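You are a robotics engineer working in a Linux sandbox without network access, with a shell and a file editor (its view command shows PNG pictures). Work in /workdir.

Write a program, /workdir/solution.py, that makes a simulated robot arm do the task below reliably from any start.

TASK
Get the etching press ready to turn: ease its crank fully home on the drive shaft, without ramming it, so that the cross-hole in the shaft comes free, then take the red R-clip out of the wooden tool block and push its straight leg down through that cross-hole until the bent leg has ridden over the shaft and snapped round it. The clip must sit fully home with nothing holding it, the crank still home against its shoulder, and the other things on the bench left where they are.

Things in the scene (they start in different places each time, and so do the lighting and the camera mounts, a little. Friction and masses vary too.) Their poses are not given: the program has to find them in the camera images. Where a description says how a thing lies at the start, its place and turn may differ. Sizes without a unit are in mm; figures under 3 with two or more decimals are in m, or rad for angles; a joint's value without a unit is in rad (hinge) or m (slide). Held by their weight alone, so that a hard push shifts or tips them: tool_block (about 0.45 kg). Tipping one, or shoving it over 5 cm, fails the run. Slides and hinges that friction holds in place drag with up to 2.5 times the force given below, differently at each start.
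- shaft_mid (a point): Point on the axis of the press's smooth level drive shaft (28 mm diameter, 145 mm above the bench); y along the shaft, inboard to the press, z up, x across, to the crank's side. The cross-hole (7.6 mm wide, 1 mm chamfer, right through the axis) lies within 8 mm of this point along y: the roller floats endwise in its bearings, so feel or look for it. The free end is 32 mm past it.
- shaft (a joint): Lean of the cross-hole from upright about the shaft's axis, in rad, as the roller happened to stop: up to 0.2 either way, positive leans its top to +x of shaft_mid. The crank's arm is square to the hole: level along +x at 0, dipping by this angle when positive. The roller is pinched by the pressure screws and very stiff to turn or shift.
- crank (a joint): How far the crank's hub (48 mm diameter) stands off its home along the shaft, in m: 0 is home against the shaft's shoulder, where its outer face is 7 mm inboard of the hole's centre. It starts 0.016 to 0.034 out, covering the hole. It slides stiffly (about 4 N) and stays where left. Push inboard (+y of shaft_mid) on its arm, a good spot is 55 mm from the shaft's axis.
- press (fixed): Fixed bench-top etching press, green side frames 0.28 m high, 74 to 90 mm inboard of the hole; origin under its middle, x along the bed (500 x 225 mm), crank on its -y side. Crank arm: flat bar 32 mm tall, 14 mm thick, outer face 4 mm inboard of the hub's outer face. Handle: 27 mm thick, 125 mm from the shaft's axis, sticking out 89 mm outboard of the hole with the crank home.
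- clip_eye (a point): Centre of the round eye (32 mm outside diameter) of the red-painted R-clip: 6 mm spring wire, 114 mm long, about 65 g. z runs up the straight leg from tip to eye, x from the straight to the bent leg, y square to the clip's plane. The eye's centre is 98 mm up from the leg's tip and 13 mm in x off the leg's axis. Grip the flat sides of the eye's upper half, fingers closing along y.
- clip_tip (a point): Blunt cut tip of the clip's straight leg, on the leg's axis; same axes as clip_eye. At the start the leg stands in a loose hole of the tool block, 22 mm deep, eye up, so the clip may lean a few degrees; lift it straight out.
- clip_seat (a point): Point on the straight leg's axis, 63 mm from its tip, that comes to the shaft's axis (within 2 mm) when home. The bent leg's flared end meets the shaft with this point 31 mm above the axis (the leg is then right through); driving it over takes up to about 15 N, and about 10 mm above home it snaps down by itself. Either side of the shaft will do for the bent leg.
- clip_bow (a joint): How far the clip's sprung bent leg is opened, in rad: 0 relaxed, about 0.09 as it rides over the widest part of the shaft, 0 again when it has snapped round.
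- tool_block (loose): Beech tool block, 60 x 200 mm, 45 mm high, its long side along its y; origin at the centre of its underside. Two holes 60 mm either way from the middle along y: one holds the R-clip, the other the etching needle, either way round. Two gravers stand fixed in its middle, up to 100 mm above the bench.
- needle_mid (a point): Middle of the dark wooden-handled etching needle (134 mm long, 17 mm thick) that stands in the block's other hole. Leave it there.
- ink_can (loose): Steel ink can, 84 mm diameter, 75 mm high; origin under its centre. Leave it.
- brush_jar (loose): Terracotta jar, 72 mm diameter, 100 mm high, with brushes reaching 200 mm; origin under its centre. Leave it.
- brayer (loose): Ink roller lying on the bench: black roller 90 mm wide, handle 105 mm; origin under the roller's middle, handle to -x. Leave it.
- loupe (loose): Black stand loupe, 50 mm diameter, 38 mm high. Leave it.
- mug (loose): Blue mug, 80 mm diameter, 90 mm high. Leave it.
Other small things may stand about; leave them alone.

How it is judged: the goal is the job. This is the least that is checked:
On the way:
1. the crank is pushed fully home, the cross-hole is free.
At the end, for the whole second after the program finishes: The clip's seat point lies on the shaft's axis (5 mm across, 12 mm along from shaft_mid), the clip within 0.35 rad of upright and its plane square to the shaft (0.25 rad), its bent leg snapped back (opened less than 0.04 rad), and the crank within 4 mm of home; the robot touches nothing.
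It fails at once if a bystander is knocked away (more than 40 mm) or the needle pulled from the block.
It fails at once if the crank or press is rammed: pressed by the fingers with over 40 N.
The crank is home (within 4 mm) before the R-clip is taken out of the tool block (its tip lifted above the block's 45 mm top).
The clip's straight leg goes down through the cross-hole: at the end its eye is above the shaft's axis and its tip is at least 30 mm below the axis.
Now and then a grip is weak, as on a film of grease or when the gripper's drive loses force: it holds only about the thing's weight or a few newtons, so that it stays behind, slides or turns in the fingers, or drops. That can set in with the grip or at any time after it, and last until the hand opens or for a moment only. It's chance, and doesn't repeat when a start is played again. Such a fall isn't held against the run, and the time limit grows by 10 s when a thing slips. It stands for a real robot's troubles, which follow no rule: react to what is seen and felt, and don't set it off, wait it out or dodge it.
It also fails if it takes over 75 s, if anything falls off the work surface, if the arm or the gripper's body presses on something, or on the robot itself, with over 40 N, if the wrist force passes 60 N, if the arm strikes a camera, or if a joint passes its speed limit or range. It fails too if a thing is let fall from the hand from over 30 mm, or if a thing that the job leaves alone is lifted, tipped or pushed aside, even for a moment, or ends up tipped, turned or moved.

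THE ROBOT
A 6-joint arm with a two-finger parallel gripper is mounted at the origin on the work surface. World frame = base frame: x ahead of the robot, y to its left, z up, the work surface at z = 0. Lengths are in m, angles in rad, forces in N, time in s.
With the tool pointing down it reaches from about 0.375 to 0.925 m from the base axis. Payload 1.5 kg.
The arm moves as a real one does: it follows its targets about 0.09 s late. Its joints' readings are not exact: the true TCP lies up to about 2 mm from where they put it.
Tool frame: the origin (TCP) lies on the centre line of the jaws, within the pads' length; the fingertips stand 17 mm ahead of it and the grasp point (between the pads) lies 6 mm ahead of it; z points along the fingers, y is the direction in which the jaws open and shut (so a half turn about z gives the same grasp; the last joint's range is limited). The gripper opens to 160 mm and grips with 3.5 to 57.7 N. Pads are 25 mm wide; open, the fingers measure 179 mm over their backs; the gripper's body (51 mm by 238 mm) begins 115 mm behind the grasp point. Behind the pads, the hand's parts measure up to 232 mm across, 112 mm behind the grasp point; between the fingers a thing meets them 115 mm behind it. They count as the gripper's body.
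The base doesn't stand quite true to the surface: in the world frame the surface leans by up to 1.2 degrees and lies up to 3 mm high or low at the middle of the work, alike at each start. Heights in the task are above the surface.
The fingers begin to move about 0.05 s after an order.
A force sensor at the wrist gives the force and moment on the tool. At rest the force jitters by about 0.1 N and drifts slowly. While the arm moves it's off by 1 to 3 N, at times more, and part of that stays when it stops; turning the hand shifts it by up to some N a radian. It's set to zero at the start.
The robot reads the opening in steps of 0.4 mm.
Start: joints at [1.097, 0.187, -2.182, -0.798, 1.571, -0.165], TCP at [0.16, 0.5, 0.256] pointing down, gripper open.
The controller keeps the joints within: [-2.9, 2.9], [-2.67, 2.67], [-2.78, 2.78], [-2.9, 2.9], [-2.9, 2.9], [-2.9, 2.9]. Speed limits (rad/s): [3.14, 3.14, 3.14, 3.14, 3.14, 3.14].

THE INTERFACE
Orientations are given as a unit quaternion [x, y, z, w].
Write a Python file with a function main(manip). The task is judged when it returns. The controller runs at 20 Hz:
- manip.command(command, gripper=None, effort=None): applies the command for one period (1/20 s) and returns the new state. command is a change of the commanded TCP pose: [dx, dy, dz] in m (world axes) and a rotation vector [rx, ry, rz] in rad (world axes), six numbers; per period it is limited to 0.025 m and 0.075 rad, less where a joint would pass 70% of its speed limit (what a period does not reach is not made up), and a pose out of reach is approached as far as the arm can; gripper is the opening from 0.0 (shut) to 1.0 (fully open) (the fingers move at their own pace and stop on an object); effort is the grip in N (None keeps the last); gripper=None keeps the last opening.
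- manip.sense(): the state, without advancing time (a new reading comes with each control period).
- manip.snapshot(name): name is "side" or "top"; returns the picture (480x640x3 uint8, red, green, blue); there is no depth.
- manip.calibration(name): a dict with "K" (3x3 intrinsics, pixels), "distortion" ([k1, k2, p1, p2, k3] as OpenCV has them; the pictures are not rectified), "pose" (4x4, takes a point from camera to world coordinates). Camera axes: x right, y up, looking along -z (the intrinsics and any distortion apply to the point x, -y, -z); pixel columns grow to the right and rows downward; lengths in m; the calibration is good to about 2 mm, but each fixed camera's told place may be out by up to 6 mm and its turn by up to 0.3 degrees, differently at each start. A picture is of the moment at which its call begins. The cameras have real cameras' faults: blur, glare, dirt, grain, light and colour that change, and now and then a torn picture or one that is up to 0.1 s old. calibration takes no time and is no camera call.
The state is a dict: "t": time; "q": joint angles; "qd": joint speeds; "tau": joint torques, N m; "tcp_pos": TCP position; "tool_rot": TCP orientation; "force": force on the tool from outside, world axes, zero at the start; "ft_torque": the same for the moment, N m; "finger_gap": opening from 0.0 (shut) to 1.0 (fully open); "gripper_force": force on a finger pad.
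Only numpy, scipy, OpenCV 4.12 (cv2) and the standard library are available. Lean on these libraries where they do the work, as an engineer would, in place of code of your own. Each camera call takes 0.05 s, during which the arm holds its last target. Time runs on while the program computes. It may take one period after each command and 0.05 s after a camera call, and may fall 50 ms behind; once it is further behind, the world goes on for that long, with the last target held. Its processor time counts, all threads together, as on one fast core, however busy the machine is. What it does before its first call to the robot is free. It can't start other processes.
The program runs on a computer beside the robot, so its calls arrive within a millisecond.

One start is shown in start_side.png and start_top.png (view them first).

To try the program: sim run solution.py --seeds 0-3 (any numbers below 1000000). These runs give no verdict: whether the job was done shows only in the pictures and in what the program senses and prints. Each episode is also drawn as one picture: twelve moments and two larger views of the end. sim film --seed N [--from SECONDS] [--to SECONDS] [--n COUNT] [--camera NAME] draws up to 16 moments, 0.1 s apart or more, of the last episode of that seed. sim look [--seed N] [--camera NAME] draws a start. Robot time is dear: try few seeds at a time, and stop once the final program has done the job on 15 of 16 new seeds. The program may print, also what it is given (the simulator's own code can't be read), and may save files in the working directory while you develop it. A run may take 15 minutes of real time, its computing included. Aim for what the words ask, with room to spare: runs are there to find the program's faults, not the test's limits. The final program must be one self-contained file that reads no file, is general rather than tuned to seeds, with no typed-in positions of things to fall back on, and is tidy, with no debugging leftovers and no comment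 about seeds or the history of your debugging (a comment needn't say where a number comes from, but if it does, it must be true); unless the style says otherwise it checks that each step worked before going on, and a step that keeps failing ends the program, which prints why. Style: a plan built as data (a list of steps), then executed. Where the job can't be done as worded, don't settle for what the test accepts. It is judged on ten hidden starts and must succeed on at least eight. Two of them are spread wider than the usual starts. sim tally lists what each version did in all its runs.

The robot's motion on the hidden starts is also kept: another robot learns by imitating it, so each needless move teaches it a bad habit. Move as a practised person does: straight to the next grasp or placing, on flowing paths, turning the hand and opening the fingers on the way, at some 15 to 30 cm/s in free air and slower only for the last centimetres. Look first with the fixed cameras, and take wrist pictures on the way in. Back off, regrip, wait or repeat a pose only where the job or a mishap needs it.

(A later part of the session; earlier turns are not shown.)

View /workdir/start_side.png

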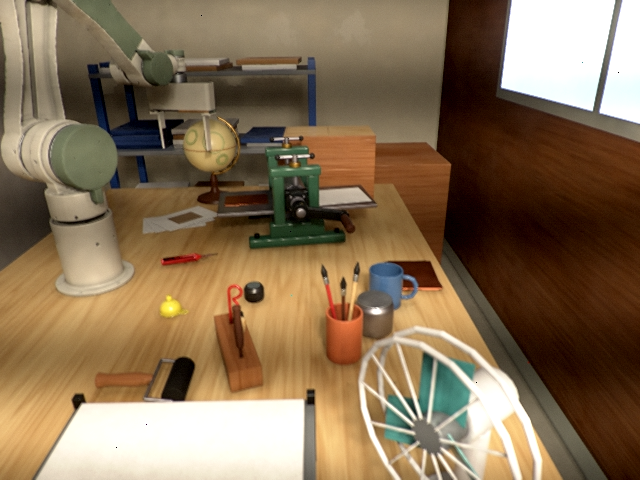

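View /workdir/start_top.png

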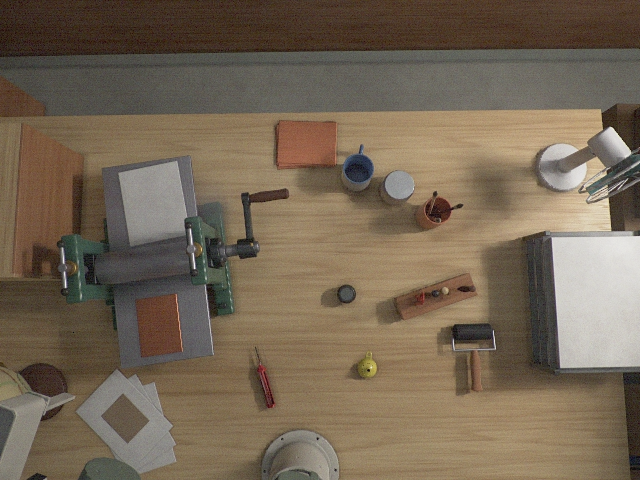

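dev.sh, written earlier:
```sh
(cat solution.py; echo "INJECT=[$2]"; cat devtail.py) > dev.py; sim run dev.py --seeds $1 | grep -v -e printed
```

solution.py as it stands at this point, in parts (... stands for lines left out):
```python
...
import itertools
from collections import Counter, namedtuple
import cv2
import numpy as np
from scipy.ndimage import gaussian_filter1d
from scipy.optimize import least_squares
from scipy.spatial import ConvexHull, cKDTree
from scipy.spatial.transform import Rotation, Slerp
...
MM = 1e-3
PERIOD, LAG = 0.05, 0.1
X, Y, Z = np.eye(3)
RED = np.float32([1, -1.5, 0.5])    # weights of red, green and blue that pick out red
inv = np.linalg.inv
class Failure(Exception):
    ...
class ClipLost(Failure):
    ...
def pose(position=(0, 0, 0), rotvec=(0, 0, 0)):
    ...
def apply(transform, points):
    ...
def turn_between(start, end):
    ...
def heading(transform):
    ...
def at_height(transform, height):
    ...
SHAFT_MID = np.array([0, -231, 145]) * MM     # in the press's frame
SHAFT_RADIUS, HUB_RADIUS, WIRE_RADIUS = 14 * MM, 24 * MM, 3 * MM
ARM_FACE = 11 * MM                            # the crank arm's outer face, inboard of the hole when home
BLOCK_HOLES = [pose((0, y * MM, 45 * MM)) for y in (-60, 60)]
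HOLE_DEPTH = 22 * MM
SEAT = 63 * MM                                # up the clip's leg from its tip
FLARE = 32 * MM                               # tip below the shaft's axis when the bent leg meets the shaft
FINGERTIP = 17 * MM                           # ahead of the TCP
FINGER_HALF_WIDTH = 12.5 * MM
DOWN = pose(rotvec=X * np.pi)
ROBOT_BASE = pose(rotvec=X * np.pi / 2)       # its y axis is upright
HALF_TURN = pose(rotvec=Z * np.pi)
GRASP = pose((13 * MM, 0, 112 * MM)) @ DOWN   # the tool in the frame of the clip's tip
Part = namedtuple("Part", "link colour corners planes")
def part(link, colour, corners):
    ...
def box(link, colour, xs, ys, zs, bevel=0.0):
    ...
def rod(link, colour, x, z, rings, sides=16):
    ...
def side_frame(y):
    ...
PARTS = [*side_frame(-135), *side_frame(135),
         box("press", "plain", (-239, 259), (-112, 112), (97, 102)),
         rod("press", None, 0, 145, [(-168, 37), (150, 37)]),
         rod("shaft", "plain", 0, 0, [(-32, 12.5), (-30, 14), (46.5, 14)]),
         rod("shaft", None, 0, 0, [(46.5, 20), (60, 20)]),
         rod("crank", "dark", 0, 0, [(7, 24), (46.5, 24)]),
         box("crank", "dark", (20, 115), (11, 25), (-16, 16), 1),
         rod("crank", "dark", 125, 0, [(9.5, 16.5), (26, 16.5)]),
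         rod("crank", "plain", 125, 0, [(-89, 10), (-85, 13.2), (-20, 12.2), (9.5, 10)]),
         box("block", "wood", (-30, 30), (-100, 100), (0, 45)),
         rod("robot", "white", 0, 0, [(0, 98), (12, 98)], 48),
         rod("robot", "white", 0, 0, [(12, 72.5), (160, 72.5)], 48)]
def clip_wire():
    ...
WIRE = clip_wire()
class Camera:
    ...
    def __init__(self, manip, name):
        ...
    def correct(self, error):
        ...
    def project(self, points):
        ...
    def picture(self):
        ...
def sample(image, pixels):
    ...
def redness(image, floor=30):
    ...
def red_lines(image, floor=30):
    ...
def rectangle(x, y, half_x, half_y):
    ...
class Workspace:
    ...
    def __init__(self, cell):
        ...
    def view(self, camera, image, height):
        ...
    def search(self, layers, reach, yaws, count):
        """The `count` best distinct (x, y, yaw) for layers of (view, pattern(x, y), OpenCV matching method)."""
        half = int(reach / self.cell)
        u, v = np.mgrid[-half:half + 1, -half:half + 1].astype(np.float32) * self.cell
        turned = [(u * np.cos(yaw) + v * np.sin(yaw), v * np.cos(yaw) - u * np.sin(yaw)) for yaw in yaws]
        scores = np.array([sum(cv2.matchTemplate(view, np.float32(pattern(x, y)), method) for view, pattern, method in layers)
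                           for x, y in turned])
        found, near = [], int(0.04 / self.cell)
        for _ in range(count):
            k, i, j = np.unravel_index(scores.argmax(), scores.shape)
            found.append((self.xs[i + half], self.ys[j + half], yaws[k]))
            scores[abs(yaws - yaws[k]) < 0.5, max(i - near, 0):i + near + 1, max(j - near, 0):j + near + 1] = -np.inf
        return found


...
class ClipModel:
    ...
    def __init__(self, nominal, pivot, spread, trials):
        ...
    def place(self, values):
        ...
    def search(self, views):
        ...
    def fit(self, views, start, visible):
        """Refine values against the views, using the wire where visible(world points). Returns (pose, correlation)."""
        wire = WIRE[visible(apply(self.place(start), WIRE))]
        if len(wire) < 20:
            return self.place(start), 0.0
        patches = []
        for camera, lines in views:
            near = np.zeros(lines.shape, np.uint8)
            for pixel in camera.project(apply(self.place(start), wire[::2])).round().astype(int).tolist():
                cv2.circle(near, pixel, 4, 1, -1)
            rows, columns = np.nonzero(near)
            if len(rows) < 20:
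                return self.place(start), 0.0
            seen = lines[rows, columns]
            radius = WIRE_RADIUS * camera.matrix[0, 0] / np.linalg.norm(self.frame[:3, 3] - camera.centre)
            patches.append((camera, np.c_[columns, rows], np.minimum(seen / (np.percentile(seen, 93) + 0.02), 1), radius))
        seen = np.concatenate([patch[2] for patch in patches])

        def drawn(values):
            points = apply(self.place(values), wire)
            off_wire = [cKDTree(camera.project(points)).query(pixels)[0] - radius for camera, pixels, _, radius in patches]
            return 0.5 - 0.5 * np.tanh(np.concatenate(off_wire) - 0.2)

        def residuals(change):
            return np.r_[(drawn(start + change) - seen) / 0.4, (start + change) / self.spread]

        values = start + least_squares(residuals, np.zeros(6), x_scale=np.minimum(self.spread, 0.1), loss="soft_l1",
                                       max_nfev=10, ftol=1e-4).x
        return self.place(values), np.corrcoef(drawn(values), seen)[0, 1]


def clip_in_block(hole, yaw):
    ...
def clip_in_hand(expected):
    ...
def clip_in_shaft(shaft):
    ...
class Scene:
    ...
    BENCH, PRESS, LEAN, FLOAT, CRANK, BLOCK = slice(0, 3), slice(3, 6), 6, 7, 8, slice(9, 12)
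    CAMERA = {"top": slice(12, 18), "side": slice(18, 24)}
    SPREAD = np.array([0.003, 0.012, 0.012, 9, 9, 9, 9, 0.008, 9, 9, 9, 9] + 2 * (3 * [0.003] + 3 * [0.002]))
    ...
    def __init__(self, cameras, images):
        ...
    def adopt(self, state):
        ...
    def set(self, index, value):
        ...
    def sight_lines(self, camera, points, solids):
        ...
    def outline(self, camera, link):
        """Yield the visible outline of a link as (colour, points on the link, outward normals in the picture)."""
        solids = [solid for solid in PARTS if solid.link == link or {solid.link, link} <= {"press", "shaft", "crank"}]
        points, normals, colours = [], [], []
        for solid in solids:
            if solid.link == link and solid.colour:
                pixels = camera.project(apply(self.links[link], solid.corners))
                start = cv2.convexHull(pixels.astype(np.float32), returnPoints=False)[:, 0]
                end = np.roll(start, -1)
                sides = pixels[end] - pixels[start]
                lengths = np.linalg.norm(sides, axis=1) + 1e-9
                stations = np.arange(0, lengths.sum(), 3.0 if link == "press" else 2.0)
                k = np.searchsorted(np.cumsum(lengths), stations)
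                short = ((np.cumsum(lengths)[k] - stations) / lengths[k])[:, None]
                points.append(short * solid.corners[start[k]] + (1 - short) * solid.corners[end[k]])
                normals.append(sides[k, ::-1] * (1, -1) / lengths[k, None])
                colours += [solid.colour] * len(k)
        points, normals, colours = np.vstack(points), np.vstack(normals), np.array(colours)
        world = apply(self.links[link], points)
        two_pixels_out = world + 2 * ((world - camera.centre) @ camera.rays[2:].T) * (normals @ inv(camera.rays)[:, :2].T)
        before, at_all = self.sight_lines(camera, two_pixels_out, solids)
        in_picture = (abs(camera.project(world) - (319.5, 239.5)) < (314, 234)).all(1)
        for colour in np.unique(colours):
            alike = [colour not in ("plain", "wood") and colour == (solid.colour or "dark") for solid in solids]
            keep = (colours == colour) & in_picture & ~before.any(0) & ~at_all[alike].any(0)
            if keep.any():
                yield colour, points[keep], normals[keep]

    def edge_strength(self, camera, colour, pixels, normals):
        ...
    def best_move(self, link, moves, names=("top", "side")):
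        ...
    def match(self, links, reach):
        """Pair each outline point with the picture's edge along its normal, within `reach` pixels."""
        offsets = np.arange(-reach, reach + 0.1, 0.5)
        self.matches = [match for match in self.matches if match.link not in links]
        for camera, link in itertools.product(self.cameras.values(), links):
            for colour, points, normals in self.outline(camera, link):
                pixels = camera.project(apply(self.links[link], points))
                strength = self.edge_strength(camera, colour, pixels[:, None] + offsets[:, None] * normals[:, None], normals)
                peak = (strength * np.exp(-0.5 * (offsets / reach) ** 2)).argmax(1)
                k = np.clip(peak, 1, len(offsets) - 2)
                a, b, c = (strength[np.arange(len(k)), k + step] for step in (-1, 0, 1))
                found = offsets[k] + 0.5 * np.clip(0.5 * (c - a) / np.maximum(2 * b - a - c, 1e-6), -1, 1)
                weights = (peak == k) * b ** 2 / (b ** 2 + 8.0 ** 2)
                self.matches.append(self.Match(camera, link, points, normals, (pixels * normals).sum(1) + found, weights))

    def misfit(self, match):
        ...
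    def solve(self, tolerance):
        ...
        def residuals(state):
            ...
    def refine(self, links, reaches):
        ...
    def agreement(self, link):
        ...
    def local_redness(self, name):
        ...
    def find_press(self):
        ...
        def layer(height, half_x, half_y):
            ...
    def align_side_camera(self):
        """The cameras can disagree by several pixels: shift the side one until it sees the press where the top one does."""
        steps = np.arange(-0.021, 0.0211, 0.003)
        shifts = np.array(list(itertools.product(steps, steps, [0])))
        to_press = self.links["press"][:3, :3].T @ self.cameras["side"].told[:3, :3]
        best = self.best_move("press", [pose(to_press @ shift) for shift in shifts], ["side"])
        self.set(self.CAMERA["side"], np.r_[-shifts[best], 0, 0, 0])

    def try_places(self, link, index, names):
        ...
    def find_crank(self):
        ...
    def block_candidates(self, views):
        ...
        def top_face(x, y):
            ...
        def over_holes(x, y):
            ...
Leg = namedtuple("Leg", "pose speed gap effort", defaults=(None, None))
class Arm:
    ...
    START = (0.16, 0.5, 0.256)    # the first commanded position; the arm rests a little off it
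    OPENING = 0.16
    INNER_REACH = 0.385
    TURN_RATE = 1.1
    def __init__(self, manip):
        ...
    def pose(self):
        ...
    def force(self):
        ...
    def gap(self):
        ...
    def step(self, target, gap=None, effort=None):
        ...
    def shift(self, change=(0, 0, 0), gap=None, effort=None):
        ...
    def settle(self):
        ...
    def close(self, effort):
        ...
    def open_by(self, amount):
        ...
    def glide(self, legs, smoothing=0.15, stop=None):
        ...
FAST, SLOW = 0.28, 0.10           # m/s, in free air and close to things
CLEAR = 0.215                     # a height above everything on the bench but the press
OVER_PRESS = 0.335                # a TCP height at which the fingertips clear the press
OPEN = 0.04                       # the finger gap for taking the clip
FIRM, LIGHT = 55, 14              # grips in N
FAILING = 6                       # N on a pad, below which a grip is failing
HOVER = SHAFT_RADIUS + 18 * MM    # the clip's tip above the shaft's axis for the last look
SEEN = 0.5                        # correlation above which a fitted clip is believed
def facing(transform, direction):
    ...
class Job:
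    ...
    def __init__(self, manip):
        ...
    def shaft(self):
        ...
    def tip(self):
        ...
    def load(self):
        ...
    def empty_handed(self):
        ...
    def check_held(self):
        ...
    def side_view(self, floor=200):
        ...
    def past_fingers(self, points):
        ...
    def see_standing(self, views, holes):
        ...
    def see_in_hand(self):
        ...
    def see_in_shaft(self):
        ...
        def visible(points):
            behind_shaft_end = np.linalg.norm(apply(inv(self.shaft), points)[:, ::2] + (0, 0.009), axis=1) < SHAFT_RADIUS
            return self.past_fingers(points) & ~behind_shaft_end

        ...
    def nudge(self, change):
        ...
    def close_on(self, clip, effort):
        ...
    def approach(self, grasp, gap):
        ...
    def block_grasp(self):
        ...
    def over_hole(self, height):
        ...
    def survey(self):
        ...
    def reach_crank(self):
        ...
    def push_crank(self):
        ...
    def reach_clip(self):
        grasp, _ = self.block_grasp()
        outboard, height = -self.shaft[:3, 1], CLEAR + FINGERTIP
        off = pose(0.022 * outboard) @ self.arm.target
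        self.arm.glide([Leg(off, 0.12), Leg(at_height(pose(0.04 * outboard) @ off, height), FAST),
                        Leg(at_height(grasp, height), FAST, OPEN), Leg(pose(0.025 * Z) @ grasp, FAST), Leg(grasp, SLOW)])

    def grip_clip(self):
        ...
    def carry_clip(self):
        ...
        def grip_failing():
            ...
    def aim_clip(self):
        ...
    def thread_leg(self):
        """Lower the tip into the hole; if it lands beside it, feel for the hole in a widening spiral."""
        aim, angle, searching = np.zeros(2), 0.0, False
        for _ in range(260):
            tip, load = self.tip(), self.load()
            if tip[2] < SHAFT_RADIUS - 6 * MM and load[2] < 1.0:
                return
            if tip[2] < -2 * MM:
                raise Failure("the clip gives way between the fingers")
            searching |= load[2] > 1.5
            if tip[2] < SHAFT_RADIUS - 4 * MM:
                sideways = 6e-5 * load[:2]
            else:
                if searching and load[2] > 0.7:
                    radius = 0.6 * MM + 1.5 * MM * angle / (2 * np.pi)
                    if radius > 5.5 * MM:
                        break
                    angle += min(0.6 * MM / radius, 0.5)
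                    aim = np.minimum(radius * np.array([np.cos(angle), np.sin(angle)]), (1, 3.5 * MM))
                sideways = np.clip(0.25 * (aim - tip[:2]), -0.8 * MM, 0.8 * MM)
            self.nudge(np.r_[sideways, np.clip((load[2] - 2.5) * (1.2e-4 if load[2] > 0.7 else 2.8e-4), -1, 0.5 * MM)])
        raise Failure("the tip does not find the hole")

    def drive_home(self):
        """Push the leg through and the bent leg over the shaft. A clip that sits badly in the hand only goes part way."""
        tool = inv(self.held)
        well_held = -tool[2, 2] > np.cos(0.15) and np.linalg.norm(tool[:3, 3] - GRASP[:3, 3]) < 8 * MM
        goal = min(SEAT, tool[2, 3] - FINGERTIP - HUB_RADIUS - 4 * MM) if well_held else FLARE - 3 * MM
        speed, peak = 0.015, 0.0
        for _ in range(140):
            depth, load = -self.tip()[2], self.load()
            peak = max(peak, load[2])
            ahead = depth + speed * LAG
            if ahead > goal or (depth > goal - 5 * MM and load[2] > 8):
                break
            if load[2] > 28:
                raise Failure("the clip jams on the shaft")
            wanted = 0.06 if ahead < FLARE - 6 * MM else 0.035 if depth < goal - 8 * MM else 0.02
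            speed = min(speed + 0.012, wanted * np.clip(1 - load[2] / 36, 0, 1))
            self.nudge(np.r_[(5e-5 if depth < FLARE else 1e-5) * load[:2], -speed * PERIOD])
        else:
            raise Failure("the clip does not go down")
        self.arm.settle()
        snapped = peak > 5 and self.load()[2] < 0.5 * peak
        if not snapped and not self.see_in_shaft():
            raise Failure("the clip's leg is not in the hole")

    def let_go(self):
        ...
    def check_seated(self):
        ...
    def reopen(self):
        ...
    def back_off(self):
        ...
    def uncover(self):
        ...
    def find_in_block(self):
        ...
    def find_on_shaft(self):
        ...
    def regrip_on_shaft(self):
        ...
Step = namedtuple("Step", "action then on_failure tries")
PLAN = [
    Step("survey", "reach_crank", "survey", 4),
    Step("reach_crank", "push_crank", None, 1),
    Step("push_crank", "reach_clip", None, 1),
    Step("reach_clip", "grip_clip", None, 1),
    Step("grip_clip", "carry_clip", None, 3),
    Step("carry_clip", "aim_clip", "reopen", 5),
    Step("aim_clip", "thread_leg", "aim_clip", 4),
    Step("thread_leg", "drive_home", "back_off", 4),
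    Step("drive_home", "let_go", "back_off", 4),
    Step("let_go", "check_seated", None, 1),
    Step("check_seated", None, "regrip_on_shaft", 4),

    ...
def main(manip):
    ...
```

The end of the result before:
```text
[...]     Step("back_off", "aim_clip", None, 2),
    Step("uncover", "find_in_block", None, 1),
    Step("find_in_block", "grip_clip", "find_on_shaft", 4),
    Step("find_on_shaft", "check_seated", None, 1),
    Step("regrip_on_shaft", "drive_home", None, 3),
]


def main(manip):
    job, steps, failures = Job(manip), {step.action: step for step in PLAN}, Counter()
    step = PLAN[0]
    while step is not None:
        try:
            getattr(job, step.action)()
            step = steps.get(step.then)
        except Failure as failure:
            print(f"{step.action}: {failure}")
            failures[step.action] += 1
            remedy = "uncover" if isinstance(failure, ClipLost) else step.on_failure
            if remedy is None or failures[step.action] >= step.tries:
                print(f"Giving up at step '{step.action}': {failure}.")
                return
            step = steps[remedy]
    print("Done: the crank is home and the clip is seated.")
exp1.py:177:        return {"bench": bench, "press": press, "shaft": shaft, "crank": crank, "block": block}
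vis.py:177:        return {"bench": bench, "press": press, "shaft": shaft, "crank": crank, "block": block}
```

```bash
cd /workdir && python3 - <<'E'
s=open('solution.py').read()
def rep(a,b):
    global s
    assert a in s,a
    s=s.replace(a,b)
rep('''        turned = [(u * np.cos(yaw) + v * np.sin(yaw), v * np.cos(yaw) - u * np.sin(yaw)) for yaw in yaws]
        scores = np.array([sum(cv2.matchTemplate(view, np.float32(pattern(x, y)), method) for view, pattern, method in layers)
                           for x, y in turned])''','''        turned = [(u * np.cos(yaw) + v * np.sin(yaw), v * np.cos(yaw) - u * np.sin(yaw)) for yaw in yaws]
        scores = np.array([sum(cv2.matchTemplate(view, np.float32(pattern(x, y)), method)
                               for view, pattern, method in layers) for x, y in turned])''')
rep('''            seen = lines[rows, columns]
''','''            seen = lines[rows, columns]
            seen = np.minimum(seen / (np.percentile(seen, 93) + 0.02), 1)
''')
rep("np.c_[columns, rows], np.minimum(seen / (np.percentile(seen, 93) + 0.02), 1), radius))","np.c_[columns, rows], seen, radius))")
rep('''[0] - radius for camera, pixels, _, radius in patches]''','''[0] - radius
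                        for camera, pixels, _, radius in patches]''')
rep('''        two_pixels_out = world + 2 * ((world - camera.centre) @ camera.rays[2:].T) * (normals @ inv(camera.rays)[:, :2].T)
''','''        depths = (world - camera.centre) @ camera.rays[2:].T
        two_pixels_out = world + 2 * depths * (normals @ inv(camera.rays)[:, :2].T)
''')
rep('''                strength = self.edge_strength(camera, colour, pixels[:, None] + offsets[:, None] * normals[:, None], normals)
''','''                trials = pixels[:, None] + offsets[:, None] * normals[:, None]
                strength = self.edge_strength(camera, colour, trials, normals)
''')
rep('''                self.matches.append(self.Match(camera, link, points, normals, (pixels * normals).sum(1) + found, weights))''','''                edges = (pixels * normals).sum(1) + found
                self.matches.append(self.Match(camera, link, points, normals, edges, weights))''')
rep('''"""The cameras can disagree by several pixels: shift the side one until it sees the press where the top one does."""''','''"""The cameras can disagree by several pixels: shift the side one to see the press where the top one does."""''')
rep('''            behind_shaft_end = np.linalg.norm(apply(inv(self.shaft), points)[:, ::2] + (0, 0.009), axis=1) < SHAFT_RADIUS
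''','''            across = apply(inv(self.shaft), points)[:, ::2]
            behind_shaft_end = np.linalg.norm(across + (0, 0.009), axis=1) < SHAFT_RADIUS
''')
rep('''Leg(at_height(grasp, height), FAST, OPEN), Leg(pose(0.025 * Z) @ grasp, FAST), Leg(grasp, SLOW)])''','''Leg(at_height(grasp, height), FAST, OPEN), Leg(pose(0.025 * Z) @ grasp, FAST),
                        Leg(grasp, SLOW)])''')
rep('''            self.nudge(np.r_[sideways, np.clip((load[2] - 2.5) * (1.2e-4 if load[2] > 0.7 else 2.8e-4), -1, 0.5 * MM)])''','''            rise = min((load[2] - 2.5) * (1.2e-4 if load[2] > 0.7 else 2.8e-4), 0.5 * MM)
            self.nudge(np.r_[sideways, rise])''')
rep('''"""Push the leg through and the bent leg over the shaft. A clip that sits badly in the hand only goes part way."""''','''"""Push the leg through and the bent leg over the shaft; only part way if the clip sits badly in the hand."""''')
open('solution.py','w').write(s)
E
python3 -m pyflakes solution.py; awk 'length>120{print FILENAME":"NR": "length}' solution.py
sh dev.sh 3-3 "('weak','carry_clip',35,400)"; sh dev.sh 4-4 "('weak','drive_home',22,400)";  sh dev.sh 6-6 "('weak','carry_clip',3,400)"
```

```text
seed 3: ran (23.17 s, 0.37 s of it while the program computed)
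  peaks (forces smoothed over 0.04 s; joint_speed as a share of its limit): {'wrist_N': 17.82, 'joint_speed': 0.28}
    check_seated: the clip stands 27 mm proud
    Done: the crank is home and the clip is seated.
    key 38010 survey@0.6 reach_cr@4.5 push_cra@6.3 reach_cl@9.3 grip_cli@9.7 carry_cl@13.1 aim_clip@14.1 thread_l@15.0 drive_ho@17.2 let_go@18.2 check_se@18.3 regrip_o@19.6 drive_ho@20.7 let_go@21.7 check_se@21.8
    ['survey 0.94', 'aim_clip 0.85', 'drive_ho 0.77', 'check_se 0.86', 'check_se 0.82']
seed 3 drawn, picture: /workdir/pics/film_105_3.png
1 run
seed 4: ran (25.03 s, 0.38 s of it while the program computed)
  peaks (forces smoothed over 0.04 s; joint_speed as a share of its limit): {'wrist_N': 16.5, 'joint_speed': 0.43}
    carry_clip: the grip is too weak to carry the clip
    check_seated: the clip stands 27 mm proud
    Done: the crank is home and the clip is seated.
    key 4368 survey@0.6 reach_cr@5.0 push_cra@7.1 reach_cl@9.3 grip_cli@9.7 carry_cl@10.4 reopen@11.4 grip_cli@11.8 carry_cl@15.0 aim_clip@15.9 thread_l@16.8 drive_ho@19.1 let_go@20.1 check_se@20.2 regrip_o@21.4 drive_ho@22.6 let_go@23.5 check_se@23.7
    ['survey 0.92', 'survey 0.74', 'aim_clip 0.85', 'drive_ho 0.65', 'check_se 0.86', 'check_se 0.79']
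seed 4 drawn, picture: /workdir/pics/film_106_4.png
1 run
seed 6: ran (20.0 s, 0.25 s of it while the program computed)
  peaks (forces smoothed over 0.04 s; joint_speed as a share of its limit): {'wrist_N': 18.82, 'joint_speed': 0.35}
    carry_clip: the grip is too weak to carry the clip
    Done: the crank is home and the clip is seated.
    key 66288 survey@0.6 reach_cr@4.2 push_cra@6.2 reach_cl@9.3 grip_cli@9.8 carry_cl@10.1 reopen@10.6 grip_cli@10.9 carry_cl@13.7 aim_clip@14.7 thread_l@15.5 drive_ho@17.6 let_go@18.6 check_se@18.7
    ['survey 0.94', 'aim_clip 0.90', 'check_se 0.84']
seed 6 drawn, picture: /workdir/pics/film_107_6.png
1 run
```

```bash
cd /workdir && sim run solution.py --seeds 100-107
```

```text
seed 100: ran (18.58 s, 0.23 s of it while the program computed)
  peaks (forces smoothed over 0.04 s; joint_speed as a share of its limit): {'wrist_N': 18.96, 'joint_speed': 0.35}
  printed:
    Done: the crank is home and the clip is seated.
seed 101: ran (19.83 s, 0.23 s of it while the program computed)
  peaks (forces smoothed over 0.04 s; joint_speed as a share of its limit): {'wrist_N': 16.1, 'joint_speed': 0.33}
  printed:
    Done: the crank is home and the clip is seated.
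seed 102: ran (19.82 s, 0.23 s of it while the program computed)
  peaks (forces smoothed over 0.04 s; joint_speed as a share of its limit): {'wrist_N': 18.56, 'joint_speed': 0.28}
  printed:
    Done: the crank is home and the clip is seated.
seed 103: ran (20.04 s, 0.24 s of it while the program computed)
  peaks (forces smoothed over 0.04 s; joint_speed as a share of its limit): {'wrist_N': 19.34, 'joint_speed': 0.31}
  printed:
    Done: the crank is home and the clip is seated.
seed 104: ran (20.24 s, 0.24 s of it while the program computed)
  peaks (forces smoothed over 0.04 s; joint_speed as a share of its limit): {'wrist_N': 17.81, 'joint_speed': 0.32}
  printed:
    Done: the crank is home and the clip is seated.
seed 105: ran (19.37 s, 0.23 s of it while the program computed)
  peaks (forces smoothed over 0.04 s; joint_speed as a share of its limit): {'wrist_N': 18.69, 'joint_speed': 0.29}
  printed:
    Done: the crank is home and the clip is seated.
seed 106: ran (19.26 s, 0.26 s of it while the program computed)
  peaks (forces smoothed over 0.04 s; joint_speed as a share of its limit): {'wrist_N': 16.27, 'joint_speed': 0.28}
  printed:
    Done: the crank is home and the clip is seated.
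seed 107: ran (19.38 s, 0.23 s of it while the program computed)
  peaks (forces smoothed over 0.04 s; joint_speed as a share of its limit): {'wrist_N': 17.36, 'joint_speed': 0.27}
  printed:
    Done: the crank is home and the clip is seated.
seed 100 drawn, picture: /workdir/pics/film_115_100.png
seed 101 drawn, picture: /workdir/pics/film_115_101.png
seed 102 drawn, picture: /workdir/pics/film_115_102.png
seed 103 drawn, picture: /workdir/pics/film_115_103.png
seed 104 drawn, picture: /workdir/pics/film_115_104.png
seed 105 drawn, picture: /workdir/pics/film_115_105.png
seed 106 drawn, picture: /workdir/pics/film_115_106.png
seed 107 drawn, picture: /workdir/pics/film_115_107.png
8 run
```

```bash
cd /workdir && sim run solution.py --seeds 108-115; sim tally | tail -8
```

View /workdir/pics/film_115_100.png

```text
seed 108: ran (18.3 s, 0.25 s of it while the program computed)
  peaks (forces smoothed over 0.04 s; joint_speed as a share of its limit): {'wrist_N': 17.63, 'joint_speed': 0.46}
  printed:
    Done: the crank is home and the clip is seated.
seed 109: ran (18.22 s, 0.23 s of it while the program computed)
  peaks (forces smoothed over 0.04 s; joint_speed as a share of its limit): {'wrist_N': 19.29, 'joint_speed': 0.46}
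  printed:
    Done: the crank is home and the clip is seated.
seed 110: ran (19.62 s, 0.22 s of it while the program computed)
  peaks (forces smoothed over 0.04 s; joint_speed as a share of its limit): {'wrist_N': 18.17, 'joint_speed': 0.23}
  printed:
    Done: the crank is home and the clip is seated.
seed 111: ran (20.31 s, 0.21 s of it while the program computed)
  peaks (forces smoothed over 0.04 s; joint_speed as a share of its limit): {'wrist_N': 16.79, 'joint_speed': 0.25}
  printed:
    Done: the crank is home and the clip is seated.
seed 112: ran (18.86 s, 0.26 s of it while the program computed)
  peaks (forces smoothed over 0.04 s; joint_speed as a share of its limit): {'wrist_N': 19.09, 'joint_speed': 0.34}
  printed:
    Done: the crank is home and the clip is seated.
seed 113: ran (19.41 s, 0.21 s of it while the program computed)
  peaks (forces smoothed over 0.04 s; joint_speed as a share of its limit): {'wrist_N': 18.99, 'joint_speed': 0.3}
  printed:
    Done: the crank is home and the clip is seated.
seed 114: ran (20.16 s, 0.21 s of it while the program computed)
  peaks (forces smoothed over 0.04 s; joint_speed as a share of its limit): {'wrist_N': 19.34, 'joint_speed': 0.28}
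  printed:
    Done: the crank is home and the clip is seated.
seed 115: ran (19.37 s, 0.23 s of it while the program computed)
  peaks (forces smoothed over 0.04 s; joint_speed as a share of its limit): {'wrist_N': 23.04, 'joint_speed': 0.29}
  printed:
    Done: the crank is home and the clip is seated.
seed 108 drawn, picture: /workdir/pics/film_123_108.png
seed 109 drawn, picture: /workdir/pics/film_123_109.png
seed 110 drawn, picture: /workdir/pics/film_123_110.png
seed 111 drawn, picture: /workdir/pics/film_123_111.png
seed 112 drawn, picture: /workdir/pics/film_123_112.png
seed 113 drawn, picture: /workdir/pics/film_123_113.png
seed 114 drawn, picture: /workdir/pics/film_123_114.png
seed 115 drawn, picture: /workdir/pics/film_123_115.png
8 run
version 13, dev.py: 1 runs, on seeds 8; peak wrist force 15 N, highest fall 173 mm, largest shift of a thing to be left alone 0 mm
version 14, dev.py: 1 runs, on seeds 8; peak wrist force 15 N, highest fall 270 mm, largest shift of a thing to be left alone 0 mm
version 15, dev.py: 1 runs, on seeds 8; peak wrist force 15 N, highest fall 173 mm, largest shift of a thing to be left alone 0 mm
version 16, dev.py: 1 runs, on seeds 8; peak wrist force 15 N, highest fall 386 mm, largest shift of a thing to be left alone 0 mm
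version 17, dev.py: 1 runs, on seeds 3; peak wrist force 18 N, highest fall 0 mm, largest shift of a thing to be left alone 0 mm
version 18, dev.py: 1 runs, on seeds 4; peak wrist force 16 N, highest fall 2 mm, largest shift of a thing to be left alone 0 mm
version 19, dev.py: 1 runs, on seeds 6; peak wrist force 19 N, highest fall 0 mm, largest shift of a thing to be left alone 0 mm
version 20, solution.py as it stands: 16 runs, on seeds 100-115; peak wrist force 23 N, highest fall 1 mm, largest shift of a thing to be left alone 0 mm
```

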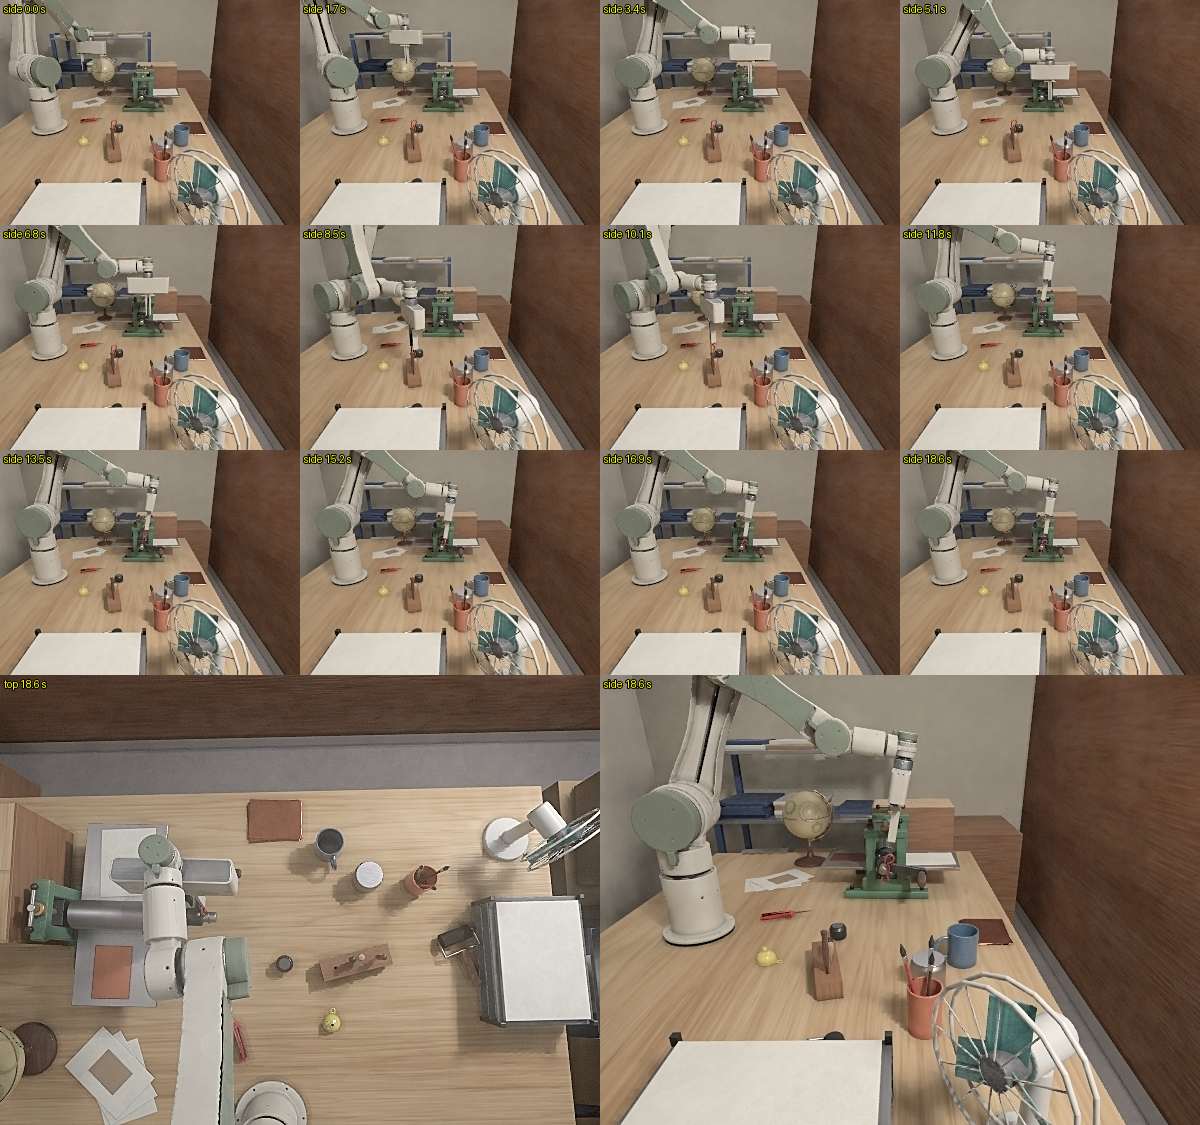

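```bash
cd /workdir && python3 - <<'E'
import cv2,numpy as np,glob
T=[]
for s in range(100,116):
    im=cv2.imread(glob.glob(f'pics/film_*_{s}.png')[0])[675:,600:]
    f=im.astype(float);g=((f[...,1]-f[...,2]>12)&(f[...,1]-f[...,0]>4)).astype(np.float32);g[260:]=0;g[:,:200]=0
    y,x=np.unravel_index(cv2.GaussianBlur(g,(0,0),22).argmax(),g.shape)
    c=cv2.resize(im[y-35:y+50,x-42:x+43],(340,340),interpolation=cv2.INTER_CUBIC);cv2.putText(c,str(s),(4,18),0,.6,(0,255,255),2);T.append(c)
cv2.imwrite('pics/ends.png',np.vstack([np.hstack(T[i:i+4]) for i in range(0,16,4)]))
E
sed -n 1,20p solution.py; grep -n -i -e seed -e debug -e 'open(' solution.py; sim tally | sed -n 8,17p
```

View /workdir/pics/ends.png

```text
"""Ease an etching press's crank home and secure it with the R-clip from the tool block.

Models of the press, crank and block are fitted to both cameras' pictures. Pushing the crank
home tells by touch where the cross-hole lies along the shaft, and a side picture of the clip
held just above the shaft tells where its tip is across it. The job itself is PLAN, at the end.
"""
import itertools
from collections import Counter, namedtuple

import cv2
import numpy as np
from scipy.ndimage import gaussian_filter1d
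from scipy.optimize import least_squares
from scipy.spatial import ConvexHull, cKDTree
from scipy.spatial.transform import Rotation, Slerp

cv2.setNumThreads(1)
MM = 1e-3
PERIOD, LAG = 0.05, 0.1
X, Y, Z = np.eye(3)
869:    def reopen(self):
version 15, dev.py: 1 runs, on seeds 8; peak wrist force 15 N, highest fall 173 mm, largest shift of a thing to be left alone 0 mm
version 16, dev.py: 1 runs, on seeds 8; peak wrist force 15 N, highest fall 386 mm, largest shift of a thing to be left alone 0 mm
version 17, dev.py: 1 runs, on seeds 3; peak wrist force 18 N, highest fall 0 mm, largest shift of a thing to be left alone 0 mm
version 18, dev.py: 1 runs, on seeds 4; peak wrist force 16 N, highest fall 2 mm, largest shift of a thing to be left alone 0 mm
version 19, dev.py: 1 runs, on seeds 6; peak wrist force 19 N, highest fall 0 mm, largest shift of a thing to be left alone 0 mm
version 20, solution.py as it stands: 16 runs, on seeds 100-115; peak wrist force 23 N, highest fall 1 mm, largest shift of a thing to be left alone 0 mm
```

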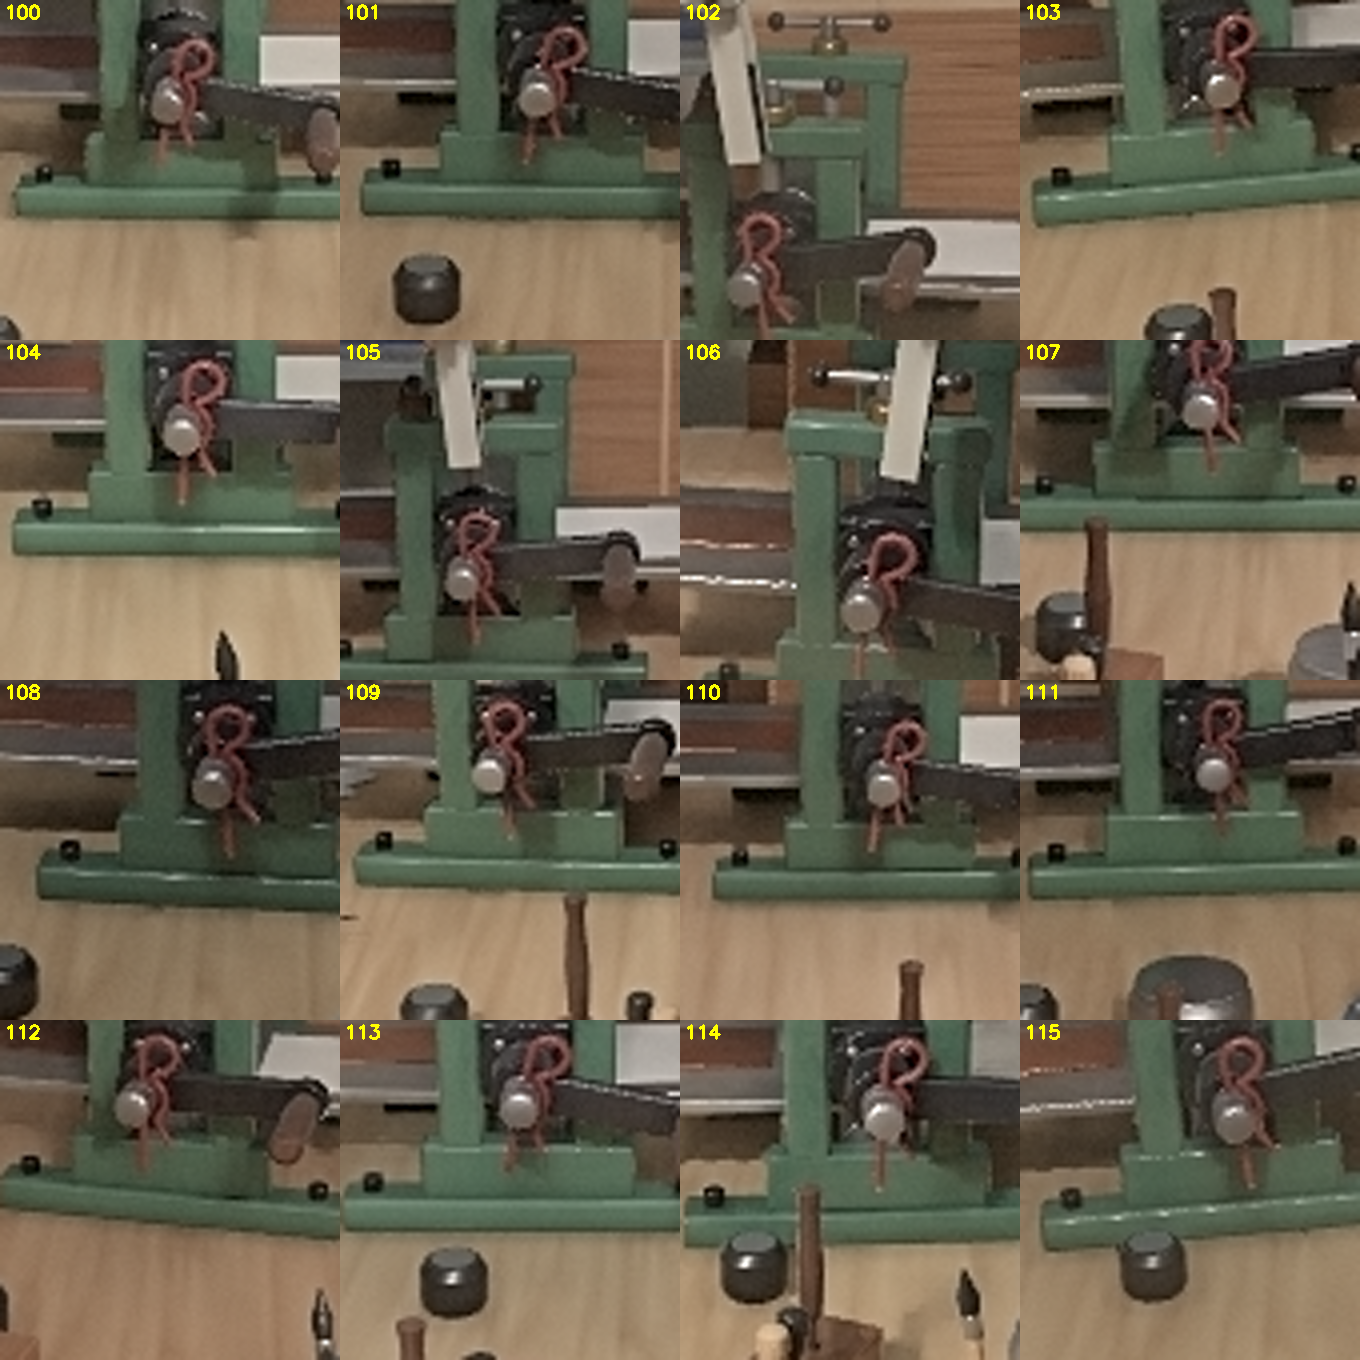

